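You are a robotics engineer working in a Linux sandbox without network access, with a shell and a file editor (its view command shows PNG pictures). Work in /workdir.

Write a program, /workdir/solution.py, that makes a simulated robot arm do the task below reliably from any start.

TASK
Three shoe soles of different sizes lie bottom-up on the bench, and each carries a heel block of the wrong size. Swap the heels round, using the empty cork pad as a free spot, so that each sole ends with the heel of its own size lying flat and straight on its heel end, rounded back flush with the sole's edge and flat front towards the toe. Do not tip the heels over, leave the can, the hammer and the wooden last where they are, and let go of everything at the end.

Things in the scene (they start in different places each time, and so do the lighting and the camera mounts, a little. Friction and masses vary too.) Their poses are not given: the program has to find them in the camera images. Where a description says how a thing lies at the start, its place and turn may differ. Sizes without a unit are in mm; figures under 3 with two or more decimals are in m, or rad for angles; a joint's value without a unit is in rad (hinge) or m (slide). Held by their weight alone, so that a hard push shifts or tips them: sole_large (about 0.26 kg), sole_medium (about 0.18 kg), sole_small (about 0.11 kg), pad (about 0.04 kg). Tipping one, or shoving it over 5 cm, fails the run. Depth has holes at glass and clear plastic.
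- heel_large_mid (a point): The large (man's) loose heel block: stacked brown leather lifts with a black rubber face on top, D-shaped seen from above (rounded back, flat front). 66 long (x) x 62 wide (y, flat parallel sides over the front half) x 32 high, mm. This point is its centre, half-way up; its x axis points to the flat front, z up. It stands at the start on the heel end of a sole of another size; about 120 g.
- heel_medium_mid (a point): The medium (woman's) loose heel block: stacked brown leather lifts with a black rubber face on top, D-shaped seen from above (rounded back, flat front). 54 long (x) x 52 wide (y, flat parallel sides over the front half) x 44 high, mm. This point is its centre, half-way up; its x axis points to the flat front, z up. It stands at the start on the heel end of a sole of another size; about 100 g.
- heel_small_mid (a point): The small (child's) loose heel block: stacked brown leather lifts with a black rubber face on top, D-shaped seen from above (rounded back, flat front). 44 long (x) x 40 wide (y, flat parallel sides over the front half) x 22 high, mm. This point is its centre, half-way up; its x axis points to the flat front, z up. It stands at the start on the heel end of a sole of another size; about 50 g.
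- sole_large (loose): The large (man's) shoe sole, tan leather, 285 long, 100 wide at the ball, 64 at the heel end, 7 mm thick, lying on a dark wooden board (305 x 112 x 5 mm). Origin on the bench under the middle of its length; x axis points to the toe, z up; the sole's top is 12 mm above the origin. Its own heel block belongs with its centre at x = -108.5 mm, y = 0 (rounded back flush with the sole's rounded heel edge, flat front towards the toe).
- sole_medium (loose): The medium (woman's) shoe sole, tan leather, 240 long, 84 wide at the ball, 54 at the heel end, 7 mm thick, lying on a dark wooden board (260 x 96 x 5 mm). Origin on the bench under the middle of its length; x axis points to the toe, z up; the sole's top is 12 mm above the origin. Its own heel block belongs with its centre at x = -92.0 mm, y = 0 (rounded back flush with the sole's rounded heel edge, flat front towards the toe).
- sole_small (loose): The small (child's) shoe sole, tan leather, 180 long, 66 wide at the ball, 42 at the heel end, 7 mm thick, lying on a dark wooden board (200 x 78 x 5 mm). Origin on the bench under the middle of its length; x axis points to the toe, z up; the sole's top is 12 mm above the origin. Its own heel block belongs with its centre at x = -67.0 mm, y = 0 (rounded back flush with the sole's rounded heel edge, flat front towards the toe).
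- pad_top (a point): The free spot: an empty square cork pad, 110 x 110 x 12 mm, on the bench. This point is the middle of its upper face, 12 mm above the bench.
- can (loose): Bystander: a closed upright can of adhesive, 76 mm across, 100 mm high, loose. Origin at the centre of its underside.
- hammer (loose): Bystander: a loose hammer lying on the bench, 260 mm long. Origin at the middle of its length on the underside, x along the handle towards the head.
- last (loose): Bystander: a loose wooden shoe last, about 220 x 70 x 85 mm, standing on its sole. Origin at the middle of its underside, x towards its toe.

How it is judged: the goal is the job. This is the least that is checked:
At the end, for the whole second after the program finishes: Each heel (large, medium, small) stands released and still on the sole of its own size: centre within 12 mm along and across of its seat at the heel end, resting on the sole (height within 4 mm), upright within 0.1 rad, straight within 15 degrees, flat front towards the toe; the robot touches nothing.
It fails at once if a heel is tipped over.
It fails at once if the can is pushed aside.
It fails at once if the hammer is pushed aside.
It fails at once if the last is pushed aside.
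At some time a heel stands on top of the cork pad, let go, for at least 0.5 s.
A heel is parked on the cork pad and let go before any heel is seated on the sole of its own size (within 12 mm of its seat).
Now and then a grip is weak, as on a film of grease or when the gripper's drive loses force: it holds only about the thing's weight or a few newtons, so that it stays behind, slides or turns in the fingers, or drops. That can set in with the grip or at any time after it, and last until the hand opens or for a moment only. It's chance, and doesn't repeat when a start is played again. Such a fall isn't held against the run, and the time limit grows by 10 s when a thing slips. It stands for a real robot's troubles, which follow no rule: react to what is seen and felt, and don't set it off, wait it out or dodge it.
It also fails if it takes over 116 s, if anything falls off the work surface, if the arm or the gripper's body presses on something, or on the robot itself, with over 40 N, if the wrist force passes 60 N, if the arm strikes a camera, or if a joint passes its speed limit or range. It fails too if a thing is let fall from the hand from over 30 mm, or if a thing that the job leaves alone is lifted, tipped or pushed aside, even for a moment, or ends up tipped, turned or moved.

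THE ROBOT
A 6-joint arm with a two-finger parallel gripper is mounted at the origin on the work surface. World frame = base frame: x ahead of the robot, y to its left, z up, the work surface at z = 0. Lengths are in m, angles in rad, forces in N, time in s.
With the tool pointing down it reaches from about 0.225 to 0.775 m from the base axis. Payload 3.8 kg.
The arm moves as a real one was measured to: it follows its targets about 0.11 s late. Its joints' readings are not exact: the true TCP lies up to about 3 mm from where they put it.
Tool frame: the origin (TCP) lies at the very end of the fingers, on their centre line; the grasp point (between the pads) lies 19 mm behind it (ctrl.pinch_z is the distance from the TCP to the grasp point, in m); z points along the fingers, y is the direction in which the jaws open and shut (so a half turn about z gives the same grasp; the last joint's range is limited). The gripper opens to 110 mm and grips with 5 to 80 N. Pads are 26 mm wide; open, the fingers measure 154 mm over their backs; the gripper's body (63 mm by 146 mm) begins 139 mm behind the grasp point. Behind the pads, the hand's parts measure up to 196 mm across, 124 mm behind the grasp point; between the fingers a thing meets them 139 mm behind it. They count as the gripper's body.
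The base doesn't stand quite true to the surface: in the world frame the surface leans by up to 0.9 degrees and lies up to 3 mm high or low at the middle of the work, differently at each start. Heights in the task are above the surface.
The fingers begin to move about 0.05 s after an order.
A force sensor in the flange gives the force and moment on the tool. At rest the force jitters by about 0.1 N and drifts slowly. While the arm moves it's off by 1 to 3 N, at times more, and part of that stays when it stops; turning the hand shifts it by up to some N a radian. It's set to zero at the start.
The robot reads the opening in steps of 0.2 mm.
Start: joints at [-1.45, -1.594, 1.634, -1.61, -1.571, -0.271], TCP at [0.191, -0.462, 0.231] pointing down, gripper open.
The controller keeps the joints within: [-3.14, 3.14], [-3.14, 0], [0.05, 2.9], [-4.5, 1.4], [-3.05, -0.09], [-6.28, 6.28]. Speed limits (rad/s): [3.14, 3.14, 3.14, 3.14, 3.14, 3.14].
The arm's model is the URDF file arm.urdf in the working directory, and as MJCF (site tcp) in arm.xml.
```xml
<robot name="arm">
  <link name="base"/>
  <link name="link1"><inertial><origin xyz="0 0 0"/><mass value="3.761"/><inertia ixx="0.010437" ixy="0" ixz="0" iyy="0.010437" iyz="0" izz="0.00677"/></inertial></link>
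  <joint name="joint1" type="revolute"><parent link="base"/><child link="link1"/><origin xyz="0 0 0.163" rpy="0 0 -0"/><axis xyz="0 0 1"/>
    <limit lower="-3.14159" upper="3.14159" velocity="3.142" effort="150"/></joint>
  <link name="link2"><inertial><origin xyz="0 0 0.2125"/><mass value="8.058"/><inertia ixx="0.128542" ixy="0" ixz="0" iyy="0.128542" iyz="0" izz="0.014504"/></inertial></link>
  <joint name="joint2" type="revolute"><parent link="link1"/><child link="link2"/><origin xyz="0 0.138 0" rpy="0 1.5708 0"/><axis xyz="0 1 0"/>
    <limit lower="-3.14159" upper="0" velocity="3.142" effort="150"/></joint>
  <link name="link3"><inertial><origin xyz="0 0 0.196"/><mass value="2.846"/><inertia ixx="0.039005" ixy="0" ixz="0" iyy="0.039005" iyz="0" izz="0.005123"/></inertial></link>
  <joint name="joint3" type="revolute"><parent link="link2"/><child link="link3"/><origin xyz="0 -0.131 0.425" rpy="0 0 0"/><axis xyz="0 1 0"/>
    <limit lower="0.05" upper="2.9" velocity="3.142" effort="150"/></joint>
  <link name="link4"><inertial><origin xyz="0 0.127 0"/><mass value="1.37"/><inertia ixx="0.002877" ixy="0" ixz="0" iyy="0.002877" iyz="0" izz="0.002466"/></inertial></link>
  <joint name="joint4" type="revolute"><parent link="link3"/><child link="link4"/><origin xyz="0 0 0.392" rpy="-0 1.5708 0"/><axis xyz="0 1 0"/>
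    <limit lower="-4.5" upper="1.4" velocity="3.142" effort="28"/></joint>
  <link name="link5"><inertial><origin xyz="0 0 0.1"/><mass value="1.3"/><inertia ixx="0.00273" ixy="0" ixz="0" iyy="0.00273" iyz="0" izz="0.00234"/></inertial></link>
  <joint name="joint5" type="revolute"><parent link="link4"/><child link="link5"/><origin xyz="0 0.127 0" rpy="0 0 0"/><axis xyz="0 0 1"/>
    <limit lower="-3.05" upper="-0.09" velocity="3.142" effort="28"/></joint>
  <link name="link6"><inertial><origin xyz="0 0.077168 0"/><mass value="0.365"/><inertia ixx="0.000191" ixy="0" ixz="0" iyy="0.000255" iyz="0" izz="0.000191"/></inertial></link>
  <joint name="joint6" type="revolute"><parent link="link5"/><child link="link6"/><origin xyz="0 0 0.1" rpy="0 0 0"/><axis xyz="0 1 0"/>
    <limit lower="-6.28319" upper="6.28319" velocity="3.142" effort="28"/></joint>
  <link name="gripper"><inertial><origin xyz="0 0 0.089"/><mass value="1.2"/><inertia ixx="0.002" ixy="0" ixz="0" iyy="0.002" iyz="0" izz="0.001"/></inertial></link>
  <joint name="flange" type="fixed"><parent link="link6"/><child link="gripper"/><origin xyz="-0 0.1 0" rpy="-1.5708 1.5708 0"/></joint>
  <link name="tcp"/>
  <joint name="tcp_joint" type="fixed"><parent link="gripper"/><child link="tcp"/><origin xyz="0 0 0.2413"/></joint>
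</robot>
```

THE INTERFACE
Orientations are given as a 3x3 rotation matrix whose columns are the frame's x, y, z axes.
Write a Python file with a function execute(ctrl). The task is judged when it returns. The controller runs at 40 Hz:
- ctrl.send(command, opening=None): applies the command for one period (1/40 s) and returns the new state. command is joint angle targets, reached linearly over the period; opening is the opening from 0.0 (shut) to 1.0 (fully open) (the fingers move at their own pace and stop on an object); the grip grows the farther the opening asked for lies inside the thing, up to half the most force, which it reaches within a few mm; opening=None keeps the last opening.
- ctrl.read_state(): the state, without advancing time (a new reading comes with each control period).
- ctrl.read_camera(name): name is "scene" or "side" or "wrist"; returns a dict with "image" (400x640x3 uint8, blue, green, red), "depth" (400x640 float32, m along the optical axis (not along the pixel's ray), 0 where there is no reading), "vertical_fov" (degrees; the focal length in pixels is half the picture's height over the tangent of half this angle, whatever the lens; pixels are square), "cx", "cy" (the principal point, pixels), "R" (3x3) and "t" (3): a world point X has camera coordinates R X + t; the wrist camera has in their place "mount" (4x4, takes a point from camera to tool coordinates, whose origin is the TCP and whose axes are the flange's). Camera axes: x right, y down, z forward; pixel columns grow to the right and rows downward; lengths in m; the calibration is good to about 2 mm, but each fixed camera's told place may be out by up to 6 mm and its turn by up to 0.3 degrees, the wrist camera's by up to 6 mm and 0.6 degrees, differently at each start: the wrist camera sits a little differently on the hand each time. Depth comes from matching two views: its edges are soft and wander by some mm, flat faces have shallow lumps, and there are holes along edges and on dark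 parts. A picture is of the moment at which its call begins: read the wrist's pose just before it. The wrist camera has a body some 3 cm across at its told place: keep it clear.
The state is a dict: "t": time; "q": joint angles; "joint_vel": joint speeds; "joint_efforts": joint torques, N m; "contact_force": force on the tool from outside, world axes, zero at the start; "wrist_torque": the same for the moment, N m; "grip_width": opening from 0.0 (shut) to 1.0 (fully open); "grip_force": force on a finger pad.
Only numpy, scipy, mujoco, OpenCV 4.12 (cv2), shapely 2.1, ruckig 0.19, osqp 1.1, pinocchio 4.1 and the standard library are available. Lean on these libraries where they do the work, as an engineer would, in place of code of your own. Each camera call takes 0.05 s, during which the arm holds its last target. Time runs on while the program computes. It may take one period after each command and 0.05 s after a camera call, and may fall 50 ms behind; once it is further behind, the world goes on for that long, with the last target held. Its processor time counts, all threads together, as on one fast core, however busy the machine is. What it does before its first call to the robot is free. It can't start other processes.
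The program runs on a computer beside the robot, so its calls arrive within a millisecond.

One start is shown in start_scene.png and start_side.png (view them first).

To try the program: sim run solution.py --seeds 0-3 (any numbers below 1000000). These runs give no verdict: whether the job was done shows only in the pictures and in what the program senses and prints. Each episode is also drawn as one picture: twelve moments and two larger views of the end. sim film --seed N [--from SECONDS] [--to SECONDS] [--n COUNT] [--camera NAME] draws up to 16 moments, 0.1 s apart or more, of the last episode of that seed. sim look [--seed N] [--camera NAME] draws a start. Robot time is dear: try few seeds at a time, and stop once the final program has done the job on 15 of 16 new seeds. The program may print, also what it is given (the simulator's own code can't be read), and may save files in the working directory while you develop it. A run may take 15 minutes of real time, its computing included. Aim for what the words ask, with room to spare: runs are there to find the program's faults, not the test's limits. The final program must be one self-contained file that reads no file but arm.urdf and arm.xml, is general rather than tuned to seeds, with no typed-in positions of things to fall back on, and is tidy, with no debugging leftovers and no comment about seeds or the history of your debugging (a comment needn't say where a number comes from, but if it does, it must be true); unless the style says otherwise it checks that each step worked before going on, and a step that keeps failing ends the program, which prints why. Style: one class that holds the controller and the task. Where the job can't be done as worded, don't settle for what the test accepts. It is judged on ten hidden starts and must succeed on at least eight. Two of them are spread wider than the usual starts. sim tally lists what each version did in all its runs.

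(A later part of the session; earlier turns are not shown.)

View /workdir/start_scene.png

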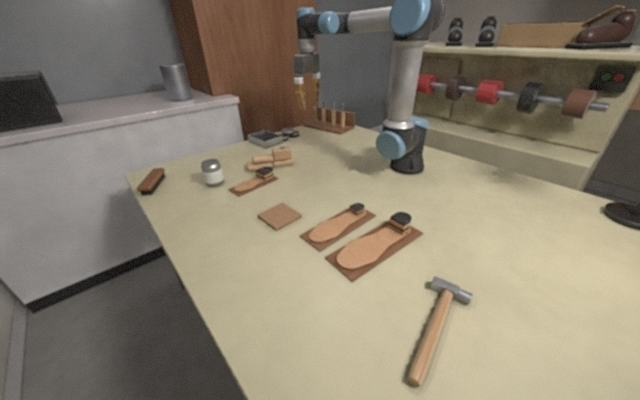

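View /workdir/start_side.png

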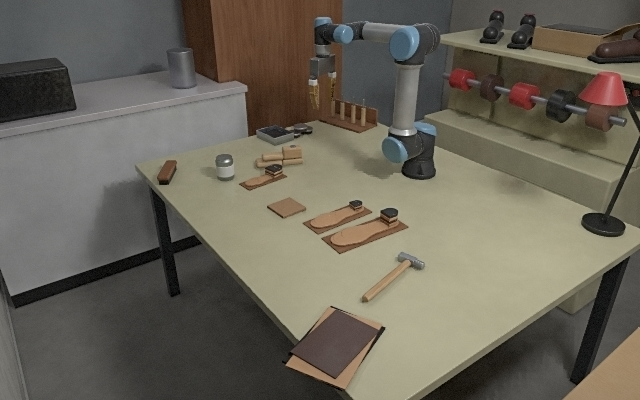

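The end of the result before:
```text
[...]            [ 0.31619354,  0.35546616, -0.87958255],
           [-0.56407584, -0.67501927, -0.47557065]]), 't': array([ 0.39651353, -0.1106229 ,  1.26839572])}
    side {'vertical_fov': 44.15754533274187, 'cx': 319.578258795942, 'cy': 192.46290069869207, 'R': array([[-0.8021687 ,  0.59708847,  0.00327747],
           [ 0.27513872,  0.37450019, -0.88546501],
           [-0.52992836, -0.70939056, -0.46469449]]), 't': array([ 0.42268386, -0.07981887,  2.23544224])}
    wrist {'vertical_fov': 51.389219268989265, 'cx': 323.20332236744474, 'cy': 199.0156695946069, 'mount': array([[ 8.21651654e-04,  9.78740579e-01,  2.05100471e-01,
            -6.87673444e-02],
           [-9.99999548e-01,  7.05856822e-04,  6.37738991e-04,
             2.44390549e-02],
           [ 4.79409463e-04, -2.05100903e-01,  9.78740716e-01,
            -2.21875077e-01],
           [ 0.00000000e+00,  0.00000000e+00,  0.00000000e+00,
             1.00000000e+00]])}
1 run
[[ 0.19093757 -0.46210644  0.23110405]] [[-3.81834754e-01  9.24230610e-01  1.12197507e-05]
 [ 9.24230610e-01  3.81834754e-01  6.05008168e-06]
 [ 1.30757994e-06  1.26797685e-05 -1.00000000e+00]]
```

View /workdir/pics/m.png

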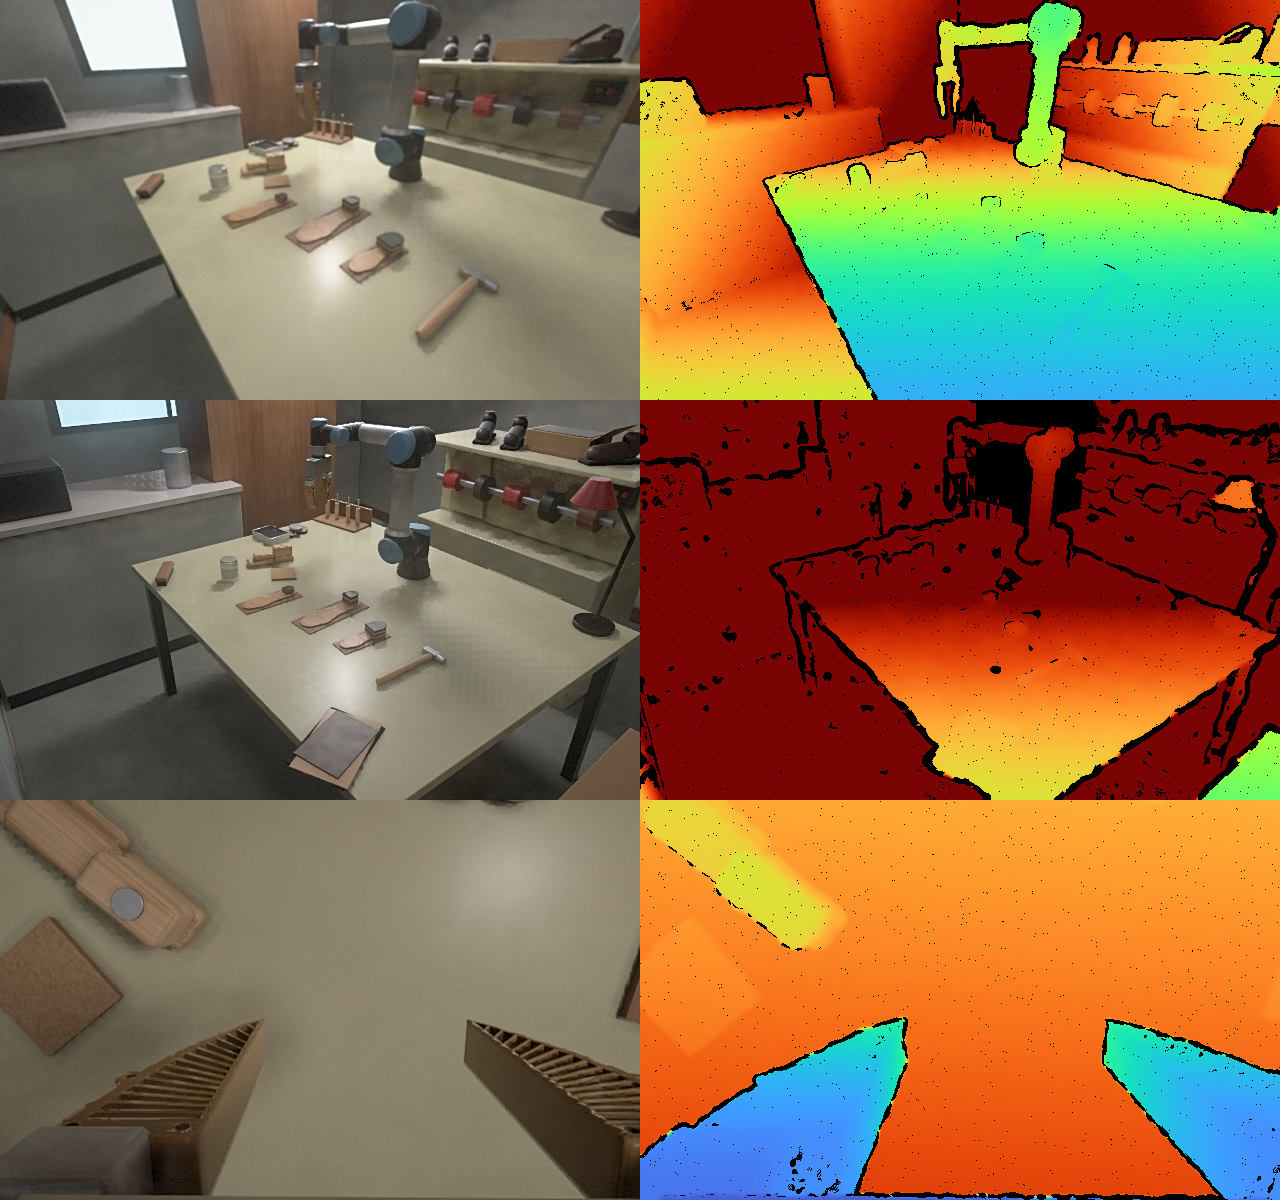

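```bash
cd /workdir; cat > probe1.py <<'E'
import numpy as np, pickle, mujoco, time, glob
from scipy.spatial.transform import Rotation as Ro
m=mujoco.MjModel.from_xml_path('arm.xml');D=mujoco.MjData(m)
def fk(q):
    D.qpos[:]=q;mujoco.mj_kinematics(m,D);T=np.eye(4);T[:3,3]=D.site_xpos[0];T[:3,:3]=D.site_xmat[0].reshape(3,3);return T
def ik(p,yaw,q):
    c,s=np.cos(yaw),np.sin(yaw);R=np.array([[-c,-s,0],[-s,c,0],[0,0,-1]]);q=q.copy();J=np.zeros((6,6))
    for i in range(100):
        T=fk(q);e=np.r_[p-T[:3,3],Ro.from_matrix(R@T[:3,:3].T).as_rotvec()]
        if abs(e).max()<1e-6:break
        mujoco.mj_comPos(m,D);mujoco.mj_jacSite(m,D,J[:3],J[3:],0);d=np.linalg.solve(J,e);q+=d*min(1,.3/abs(d).max())
    return q
def execute(ctrl):
    q=ctrl.read_state()['q'].copy();out={'scene':ctrl.read_camera('scene'),'side':ctrl.read_camera('side'),'v':[]}
    for x,y,z,yaw in [(.45,-.3,.33,0),(.45,0,.33,0),(.45,.3,.33,0),(.45,.3,.33,-1.57),(.45,0,.33,-1.57),(.45,0,.16,0)]:
        g=ik(np.array([x,y,z]),yaw,q);n=int(40*max(1,abs(g-q).max()*1.2))
        for i in range(1,n+1):
            u=i/n;ctrl.send(q+(g-q)*u**3*(10-15*u+6*u*u),1.)
        q=g;e=[]
        for i in range(16):s=ctrl.send(q);e.append(round(1e3*np.linalg.norm(fk(s['q'])[:3,3]-[x,y,z]),2))
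        print(e,s['contact_force'])
        c=ctrl.read_camera('wrist');c['T']=fk(s['q']);out['v'].append(c)
    pickle.dump(out,open(f'data/s_{time.time():.3f}.pkl','wb'))
E
sim run probe1.py --seeds 4; sim run probe1.py --seeds 8 ; sim run probe1.py --seeds 10; ls data
cat > v1.py <<'E'
import pickle,cv2,glob,numpy as np
rows=[]
for f in sorted(glob.glob('data/s_*')):
    o=pickle.load(open(f,'rb'));r=[];r2=[]
    for c in [o['v'][i] for i in (0,1,2,5)]:
        z=c['depth'];F=200/np.tan(np.radians(c['vertical_fov']/2));v,u=np.mgrid[:400,:640]
        P=np.stack([(u-c['cx'])/F*z,(v-c['cy'])/F*z,z],-1);T=c['T']@c['mount'];W=P@T[:3,:3].T+T[:3,3]
        ok=(z>0)&(abs(W[...,2])<.03)
        for t in(.01,.005,.003,.002):
            A=np.c_[W[ok][:,:2],np.ones(ok.sum())];pl=np.linalg.lstsq(A,W[ok][:,2],rcond=None)[0];h=W[...,2]-W[...,:2]@pl[:2]-pl[2];ok=(z>0)&(abs(h)<t)
        print(pl.round(4),h[ok].std(),c['vertical_fov'],c['mount'][:3,3])
        k=cv2.applyColorMap(np.uint8(np.clip((h+.005)/.03,0,1)*255),cv2.COLORMAP_TURBO);k[z==0]=0
        r.append(c['image']);r2.append(k)
    rows+=[np.hstack(r),np.hstack(r2)]
cv2.imwrite('pics/m.png',np.vstack(rows))
E
python v1.py
```

View /workdir/pics/m.png

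```text
seed 4: ran (11.85 s)
  peaks (forces smoothed over 0.04 s; joint_speed as a share of its limit): {'wrist_N': 2.83, 'joint_speed': 0.49}
  printed:
    [np.float64(3.57), np.float64(2.18), np.float64(1.29), np.float64(0.74), np.float64(0.42), np.float64(0.23), np.float64(0.12), np.float64(0.07), np.float64(0.03), np.float64(0.02), np.float64(0.0), np.float64(0.02), np.float64(0.01), np.float64(0.02), np.float64(0.01), np.float64(0.01)] [ 5.78540398 -1.55109367  0.24340871]
    [np.float64(3.09), np.float64(1.91), np.float64(1.15), np.float64(0.68), np.float64(0.4), np.float64(0.24), np.float64(0.13), np.float64(0.08), np.float64(0.04), np.float64(0.03), np.float64(0.02), np.float64(0.02), np.float64(0.01), np.float64(0.01), np.float64(0.0), np.float64(0.01)] [ 5.16586053 -1.31723304  0.28818372]
    [np.float64(3.59), np.float64(2.2), np.float64(1.31), np.float64(0.77), np.float64(0.42), np.float64(0.23), np.float64(0.12), np.float64(0.07), np.float64(0.04), np.float64(0.02), np.float64(0.02), np.float64(0.02), np.float64(0.01), np.float64(0.01), np.float64(0.0), np.float64(0.01)] [ 5.76900485 -2.37804808  0.55743496]
    [np.float64(0.01), np.float64(0.01), np.float64(0.0), np.float64(0.0), np.float64(0.01), np.float64(0.0), np.float64(0.01), np.float64(0.0), np.float64(0.01), np.float64(0.02), np.float64(0.01), np.float64(0.01), np.float64(0.0), np.float64(0.0), np.float64(0.0), np.float64(0.0)] [-0.03862195  0.84934207  0.81921284]
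    [np.float64(3.02), np.float64(1.89), np.float64(1.14), np.float64(0.67), np.float64(0.4), np.float64(0.23), np.float64(0.12), np.float64(0.08), np.float64(0.03), np.float64(0.02), np.float64(0.02), np.float64(0.01), np.float64(0.01), np.float64(0.01), np.float64(0.0), np.float64(0.01)] [ 0.27448045  3.3067378  -0.18732128]
    [np.float64(0.32), np.float64(0.19), np.float64(0.12), np.float64(0.08), np.float64(0.05), np.float64(0.03), np.float64(0.02), np.float64(0.01), np.float64(0.01), np.float64(0.01), np.float64(0.01), np.float64(0.0), np.float64(0.01), np.float64(0.0), np.float64(0.01), np.float64(0.01)] [ 5.05882373 -1.61655539  0.59045834]
seed 4 drawn, picture: /workdir/pics/film_2_4.png
1 run
seed 8: ran (11.85 s)
  peaks (forces smoothed over 0.04 s; joint_speed as a share of its limit): {'wrist_N': 2.84, 'joint_speed': 0.49}
  printed:
    [np.float64(3.57), np.float64(2.17), np.float64(1.28), np.float64(0.75), np.float64(0.41), np.float64(0.23), np.float64(0.12), np.float64(0.06), np.float64(0.04), np.float64(0.02), np.float64(0.01), np.float64(0.02), np.float64(0.01), np.float64(0.01), np.float64(0.0), np.float64(0.01)] [ 8.47923479  0.32620495 -0.56659633]
    [np.float64(3.09), np.float64(1.91), np.float64(1.15), np.float64(0.68), np.float64(0.4), np.float64(0.24), np.float64(0.14), np.float64(0.08), np.float64(0.06), np.float64(0.04), np.float64(0.03), np.float64(0.01), np.float64(0.01), np.float64(0.01), np.float64(0.01), np.float64(0.0)] [ 8.28811631 -0.73408927  0.05975498]
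    [np.float64(3.58), np.float64(2.19), np.float64(1.3), np.float64(0.75), np.float64(0.43), np.float64(0.24), np.float64(0.13), np.float64(0.07), np.float64(0.04), np.float64(0.03), np.float64(0.02), np.float64(0.01), np.float64(0.01), np.float64(0.01), np.float64(0.01), np.float64(0.02)] [ 8.46438958  0.62352368 -0.56862914]
    [np.float64(0.01), np.float64(0.01), np.float64(0.01), np.float64(0.01), np.float64(0.0), np.float64(0.01), np.float64(0.01), np.float64(0.01), np.float64(0.01), np.float64(0.01), np.float64(0.01), np.float64(0.0), np.float64(0.01), np.float64(0.01), np.float64(0.01), np.float64(0.0)] [-1.53834592  2.67220713  0.01245421]
    [np.float64(3.03), np.float64(1.88), np.float64(1.13), np.float64(0.67), np.float64(0.39), np.float64(0.22), np.float64(0.12), np.float64(0.08), np.float64(0.04), np.float64(0.02), np.float64(0.01), np.float64(0.01), np.float64(0.01), np.float64(0.01), np.float64(0.01), np.float64(0.01)] [-1.53517635  2.34314042  0.03943513]
    [np.float64(0.32), np.float64(0.2), np.float64(0.11), np.float64(0.07), np.float64(0.04), np.float64(0.03), np.float64(0.02), np.float64(0.02), np.float64(0.01), np.float64(0.0), np.float64(0.01), np.float64(0.0), np.float64(0.0), np.float64(0.01), np.float64(0.01), np.float64(0.01)] [8.29691522 0.34126011 0.29803977]
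seed 8 drawn, picture: /workdir/pics/film_3_8.png
1 run
seed 10: ran (11.85 s)
  peaks (forces smoothed over 0.04 s; joint_speed as a share of its limit): {'wrist_N': 2.85, 'joint_speed': 0.49}
  printed:
    [np.float64(3.57), np.float64(2.17), np.float64(1.29), np.float64(0.73), np.float64(0.42), np.float64(0.22), np.float64(0.11), np.float64(0.05), np.float64(0.03), np.float64(0.01), np.float64(0.01), np.float64(0.01), np.float64(0.01), np.float64(0.01), np.float64(0.01), np.float64(0.01)] [ 1.29830179 -3.07586803 -0.30495517]
    [np.float64(3.09), np.float64(1.92), np.float64(1.15), np.float64(0.68), np.float64(0.39), np.float64(0.24), np.float64(0.13), np.float64(0.08), np.float64(0.05), np.float64(0.03), np.float64(0.02), np.float64(0.02), np.float64(0.01), np.float64(0.01), np.float64(0.01), np.float64(0.0)] [ 1.07912662e+00 -3.11246396e+00  2.75169600e-03]
    [np.float64(3.58), np.float64(2.2), np.float64(1.31), np.float64(0.76), np.float64(0.43), np.float64(0.23), np.float64(0.14), np.float64(0.06), np.float64(0.04), np.float64(0.02), np.float64(0.02), np.float64(0.01), np.float64(0.01), np.float64(0.01), np.float64(0.01), np.float64(0.01)] [ 1.10125957 -3.04069681  0.01733652]
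    [np.float64(0.01), np.float64(0.0), np.float64(0.01), np.float64(0.01), np.float64(0.01), np.float64(0.0), np.float64(0.01), np.float64(0.01), np.float64(0.01), np.float64(0.0), np.float64(0.0), np.float64(0.01), np.float64(0.01), np.float64(0.01), np.float64(0.01), np.float64(0.02)] [-0.02600613  1.29752258  0.30983794]
    [np.float64(3.03), np.float64(1.88), np.float64(1.14), np.float64(0.68), np.float64(0.39), np.float64(0.23), np.float64(0.12), np.float64(0.07), np.float64(0.04), np.float64(0.03), np.float64(0.02), np.float64(0.01), np.float64(0.01), np.float64(0.0), np.float64(0.01), np.float64(0.01)] [-0.42613066  1.40259602  0.3746685 ]
    [np.float64(0.32), np.float64(0.2), np.float64(0.12), np.float64(0.07), np.float64(0.04), np.float64(0.03), np.float64(0.02), np.float64(0.02), np.float64(0.01), np.float64(0.01), np.float64(0.01), np.float64(0.01), np.float64(0.01), np.float64(0.01), np.float64(0.0), np.float64(0.01)] [ 0.78594488 -2.70598556 -0.23187783]
seed 10 drawn, picture: /workdir/pics/film_4_10.png
1 run
p0.pkl
s_1799217308.387.pkl
s_1799217351.144.pkl
s_1799217395.658.pkl
[-0.012  -0.0021  0.0099] 0.0009051966367726077 51.389219268989265 [-0.06876944  0.02443191 -0.22187462]
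[-0.0115 -0.002   0.0091] 0.0009035790897003516 51.389219268989265 [-0.06876944  0.02443191 -0.22187462]
[-0.0104 -0.0015  0.0086] 0.0009055292029680994 51.389219268989265 [-0.06876944  0.02443191 -0.22187462]
[-0.0115 -0.002   0.008 ] 0.0007743376151017377 51.389219268989265 [-0.06876944  0.02443191 -0.22187462]
[-0.0071 -0.0068  0.005 ] 0.0009060591516677931 51.389219268989265 [-0.06876734  0.02443905 -0.22187508]
[-0.0065 -0.0071  0.006 ] 0.0009093499706977063 51.389219268989265 [-0.06876734  0.02443905 -0.22187508]
[-0.0056 -0.0069  0.0076] 0.0009087020280878811 51.389219268989265 [-0.06876734  0.02443905 -0.22187508]
[-0.0059 -0.0068  0.0057] 0.0007786893088017497 51.389219268989265 [-0.06876734  0.02443905 -0.22187508]
[-0.0102  0.0098  0.0079] 0.0009134953878146892 51.389219268989265 [-0.06877036  0.02443665 -0.22187085]
[-0.0093  0.0092  0.006 ] 0.0009137173459632876 51.389219268989265 [-0.06877036  0.02443665 -0.22187085]
[-0.0091  0.01    0.0048] 0.0009049146108421627 51.389219268989265 [-0.06877036  0.02443665 -0.22187085]
[-0.0093  0.009   0.0054] 0.0007827504273345614 51.389219268989265 [-0.06877036  0.02443665 -0.22187085]
```

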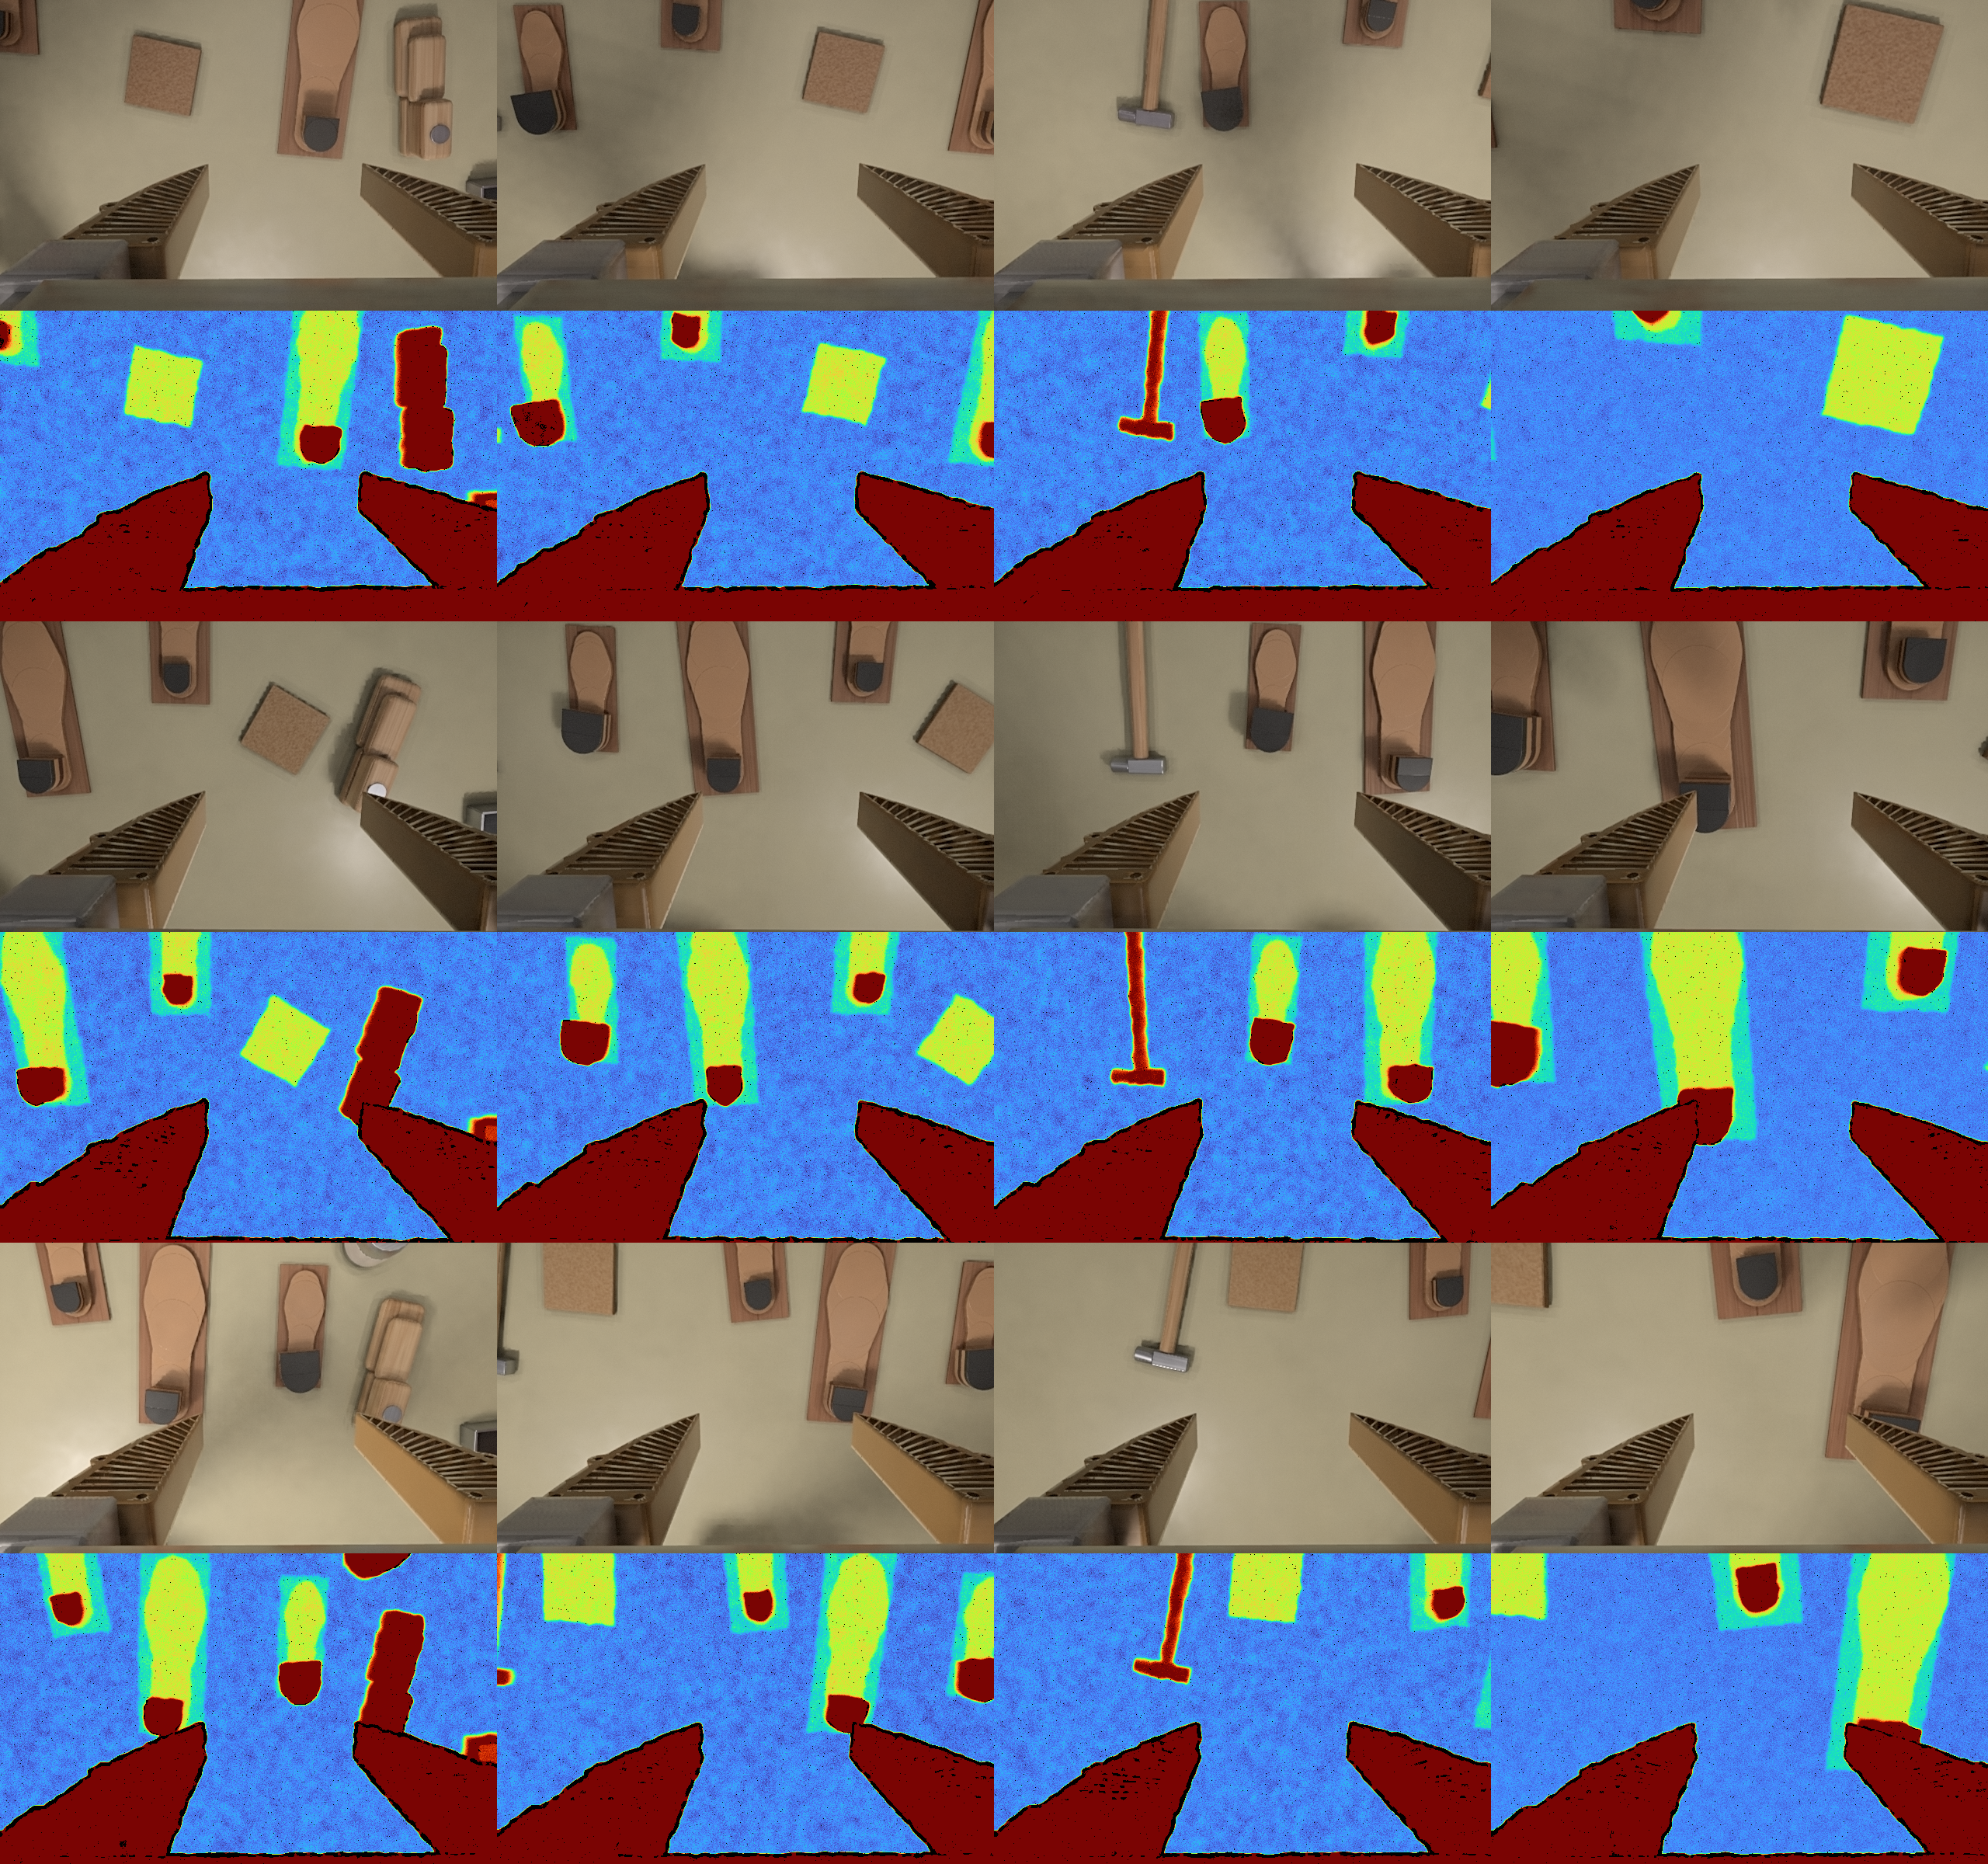

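```bash
cd /workdir; cat > v2.py <<'E'
import pickle,cv2,glob,numpy as np
rows=[];mos=[]
for f in sorted(glob.glob('data/s_*')):
    o=pickle.load(open(f,'rb'));M=np.zeros((450,700,3),np.uint8)
    for i,c in enumerate(o['v'][:5]):
        z=c['depth'];F=200/np.tan(np.radians(c['vertical_fov']/2));v,u=np.mgrid[:400,:640]
        P=np.stack([(u-c['cx'])/F*z,(v-c['cy'])/F*z,z],-1);T=c['mount'];Q=P@T[:3,:3].T+T[:3,3]
        if i==0:
            ok=(z>0)&(Q[...,2]<.03);q=Q[ok]*1e3;im=np.zeros((500,1500,3),np.uint8)+255
            col=c['image'][ok]
            im[np.clip((q[:,2]*3+440).astype(int),0,499),np.clip((q[:,1]*3+350).astype(int),0,699)]=col
            for sg,off in((1,900),(-1,1250)):
                k=q[:,1]*sg>0;im[np.clip((q[k,2]*3+440).astype(int),0,499),np.clip((q[k,0]*3+off).astype(int),700,1499)]=col[k]
                cv2.line(im,(off,0),(off,499),(0,0,255))
            for y in(-77,-55,0,55,77):cv2.line(im,(350+3*y,0),(350+3*y,499),(0,0,255))
            cv2.line(im,(0,440),(1499,440),(0,0,255));rows.append(im)
        W=Q@c['T'][:3,:3].T+c['T'][:3,3];ok=(z>0)&(Q[...,2]>.1);w=W[ok]
        r=((.95-w[:,0])*500).astype(int);cc=((.7-w[:,1])*500).astype(int);k=(r>=0)&(r<450)&(cc>=0)&(cc<700)
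        M[r[k],cc[k]]=c['image'][ok][k]
    for x in range(0,10):cv2.line(M,(0,int((.95-x/10)*500)),(20,int((.95-x/10)*500)),(0,0,255));cv2.putText(M,str(x),(22,int((.95-x/10)*500)),0,.4,(0,0,255))
    mos.append(cv2.copyMakeBorder(M,0,50,0,0,0))
cv2.imwrite('pics/m.png',np.hstack([np.vstack(rows),np.vstack(mos)]))
o=pickle.load(open(sorted(glob.glob('data/s_*'))[1],'rb'));cv2.imwrite('pics/m2.png',cv2.resize(o['v'][5]['image'],None,fx=2.5,fy=2.5,interpolation=cv2.INTER_CUBIC))
E
python v2.py
```

View /workdir/pics/m.png

View /workdir/pics/m2.png

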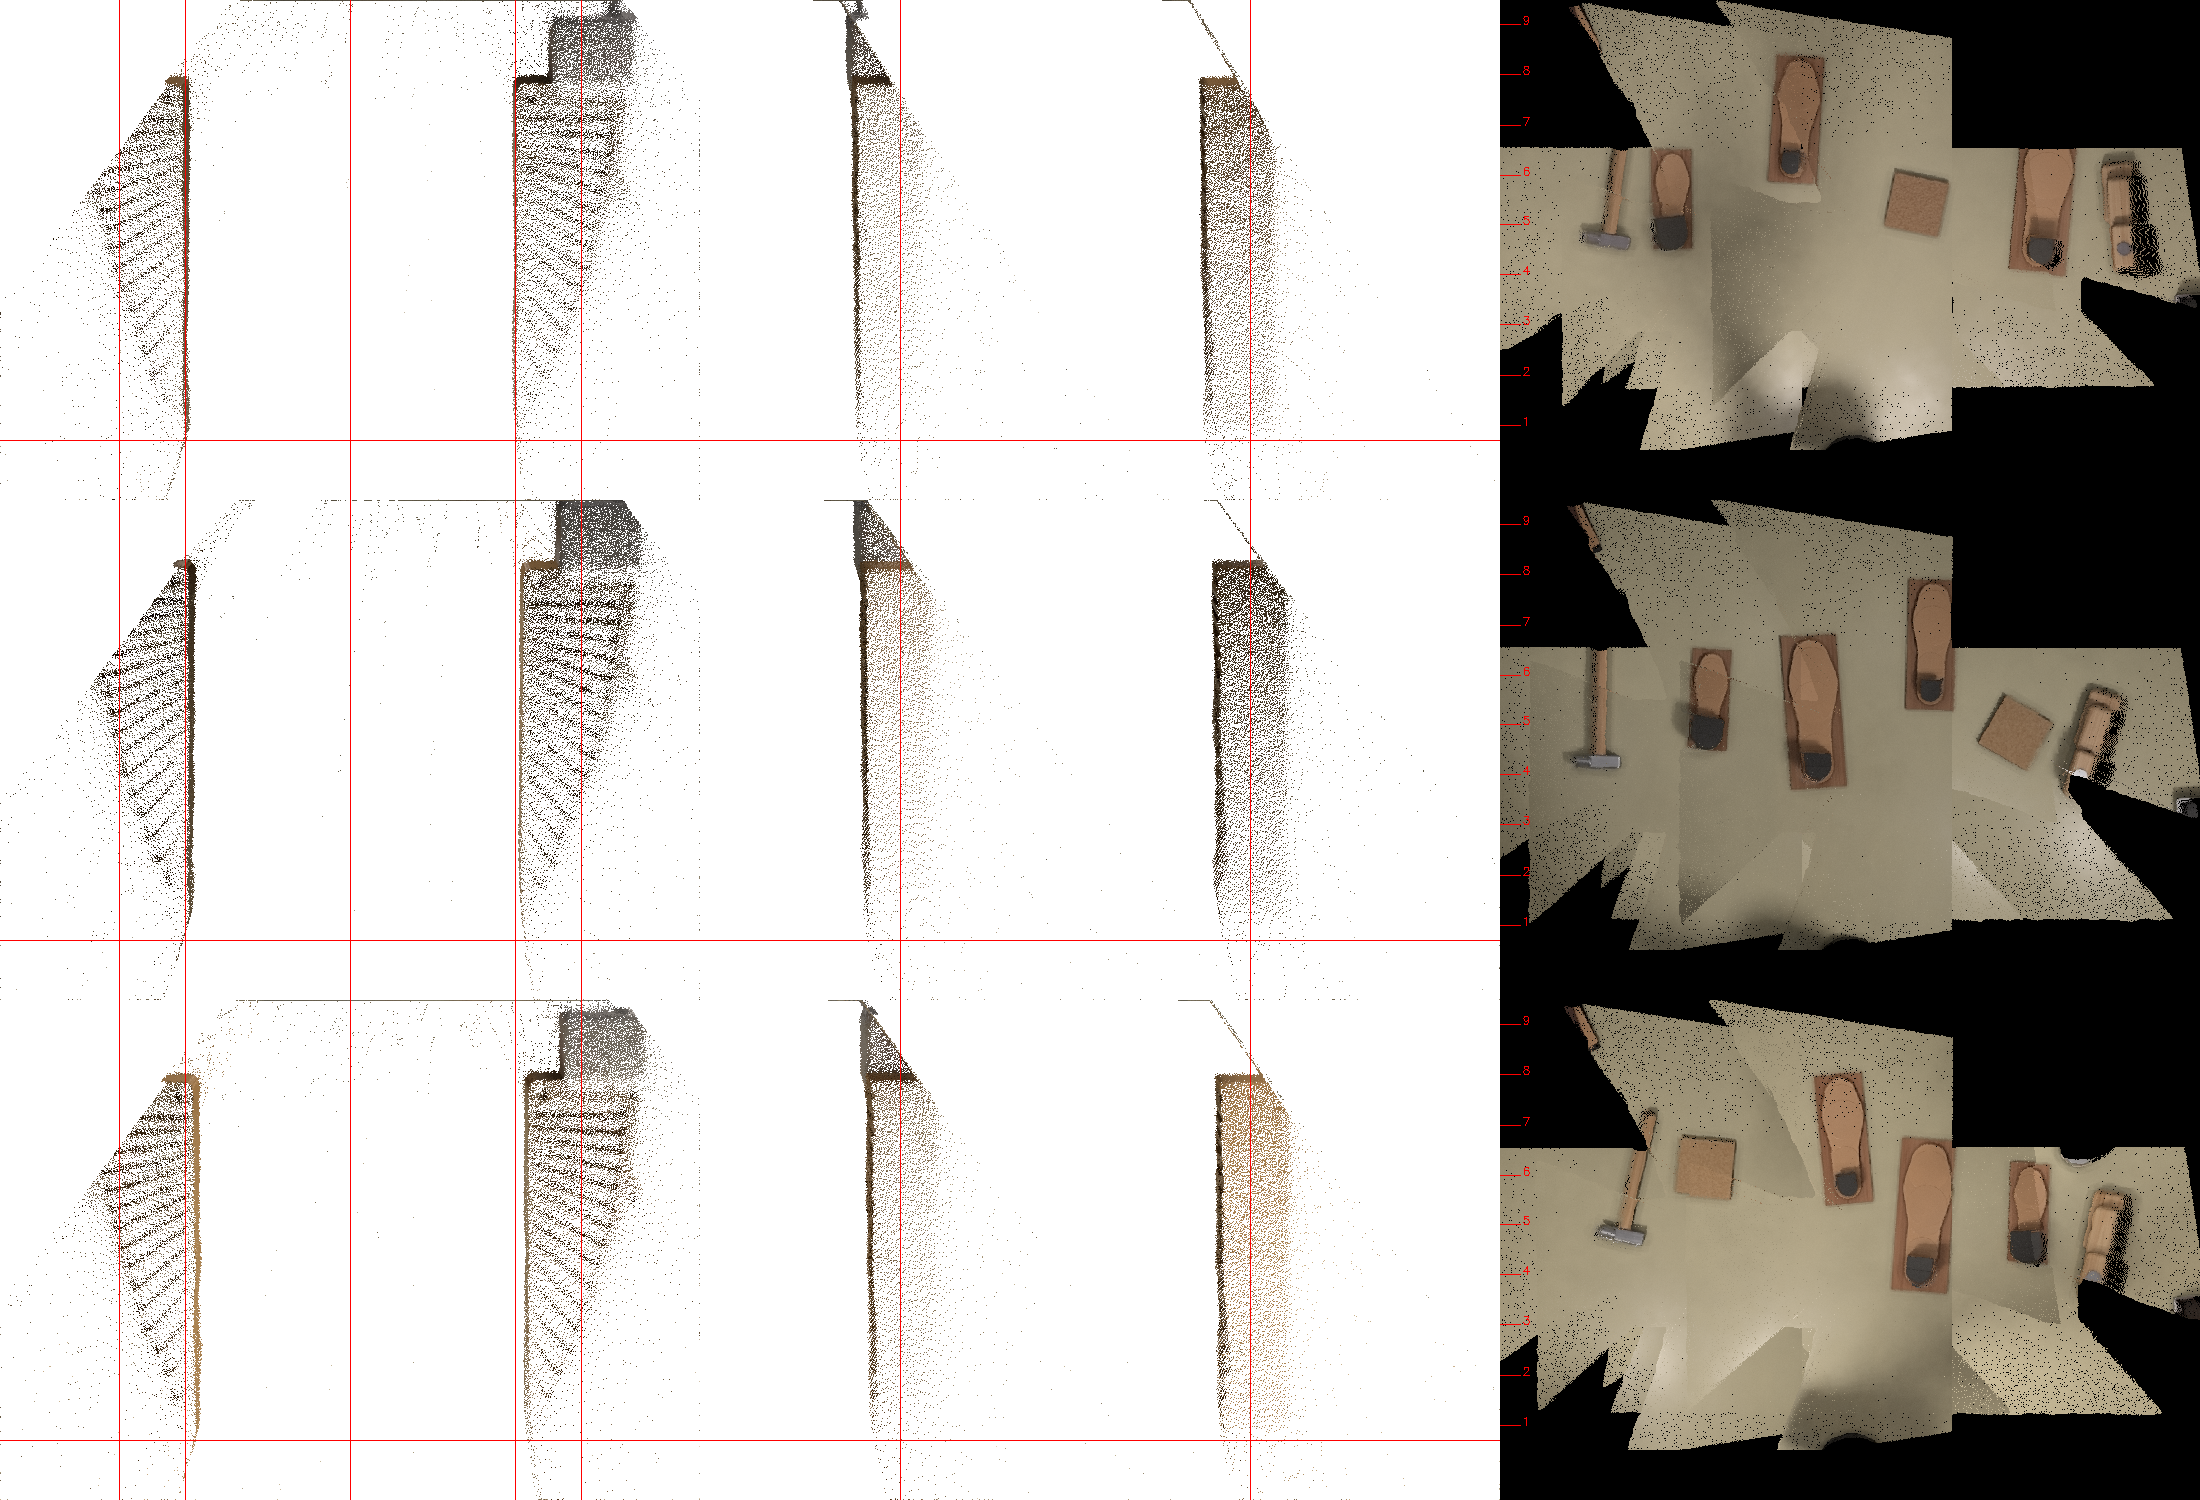

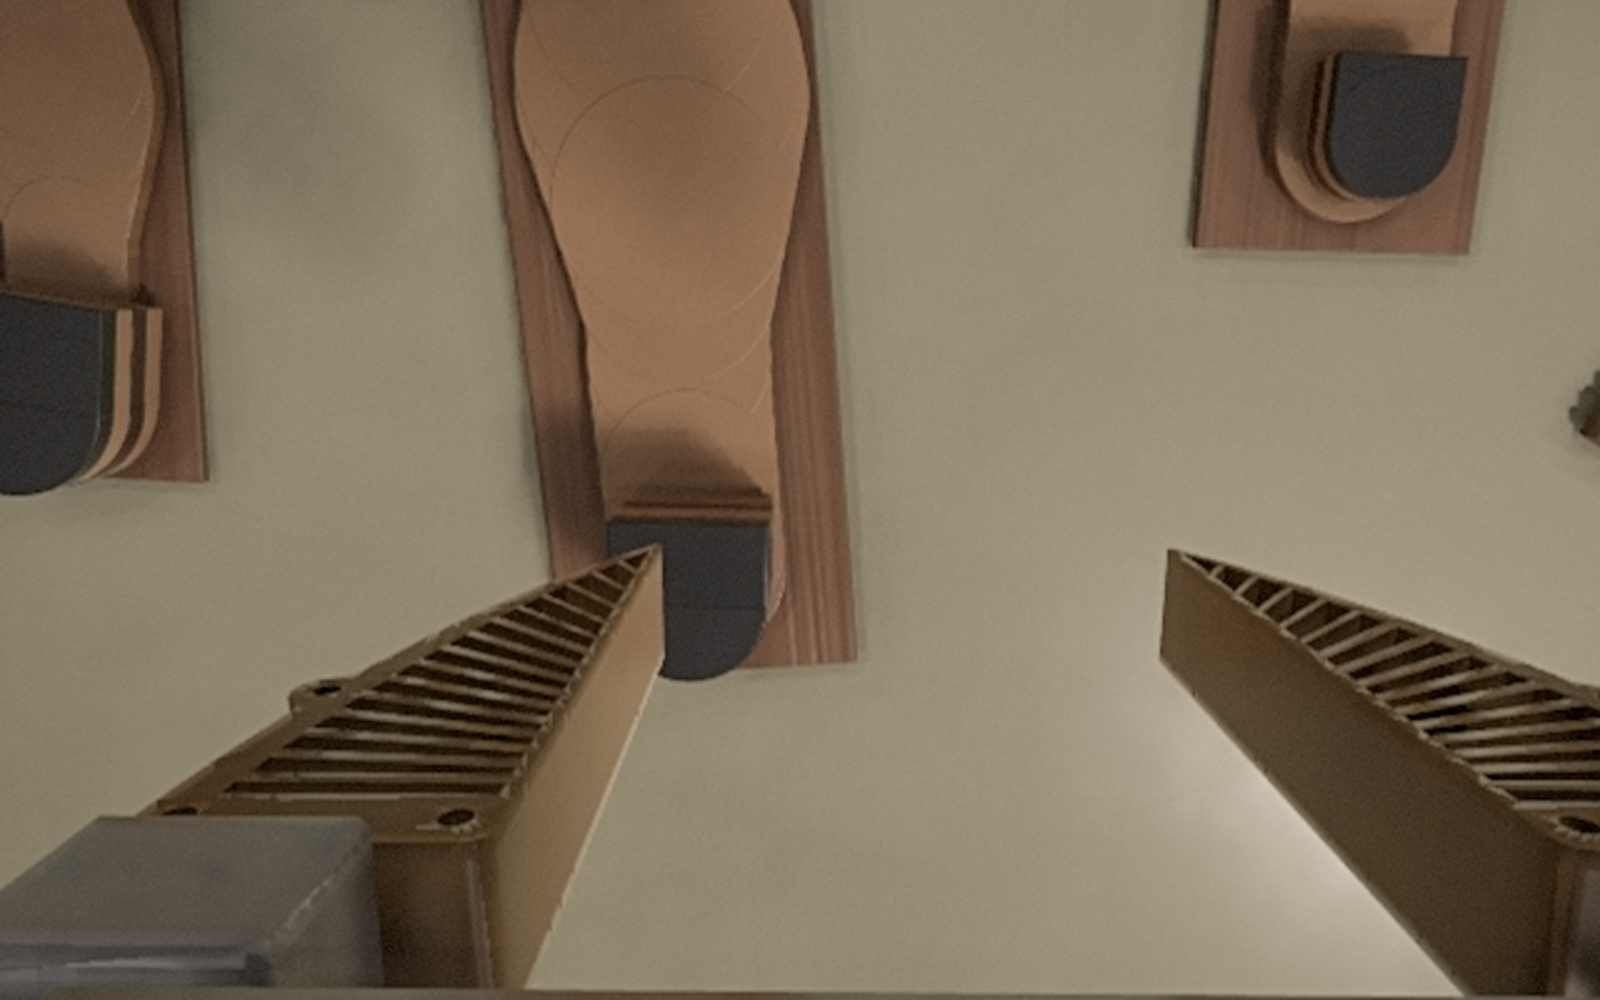

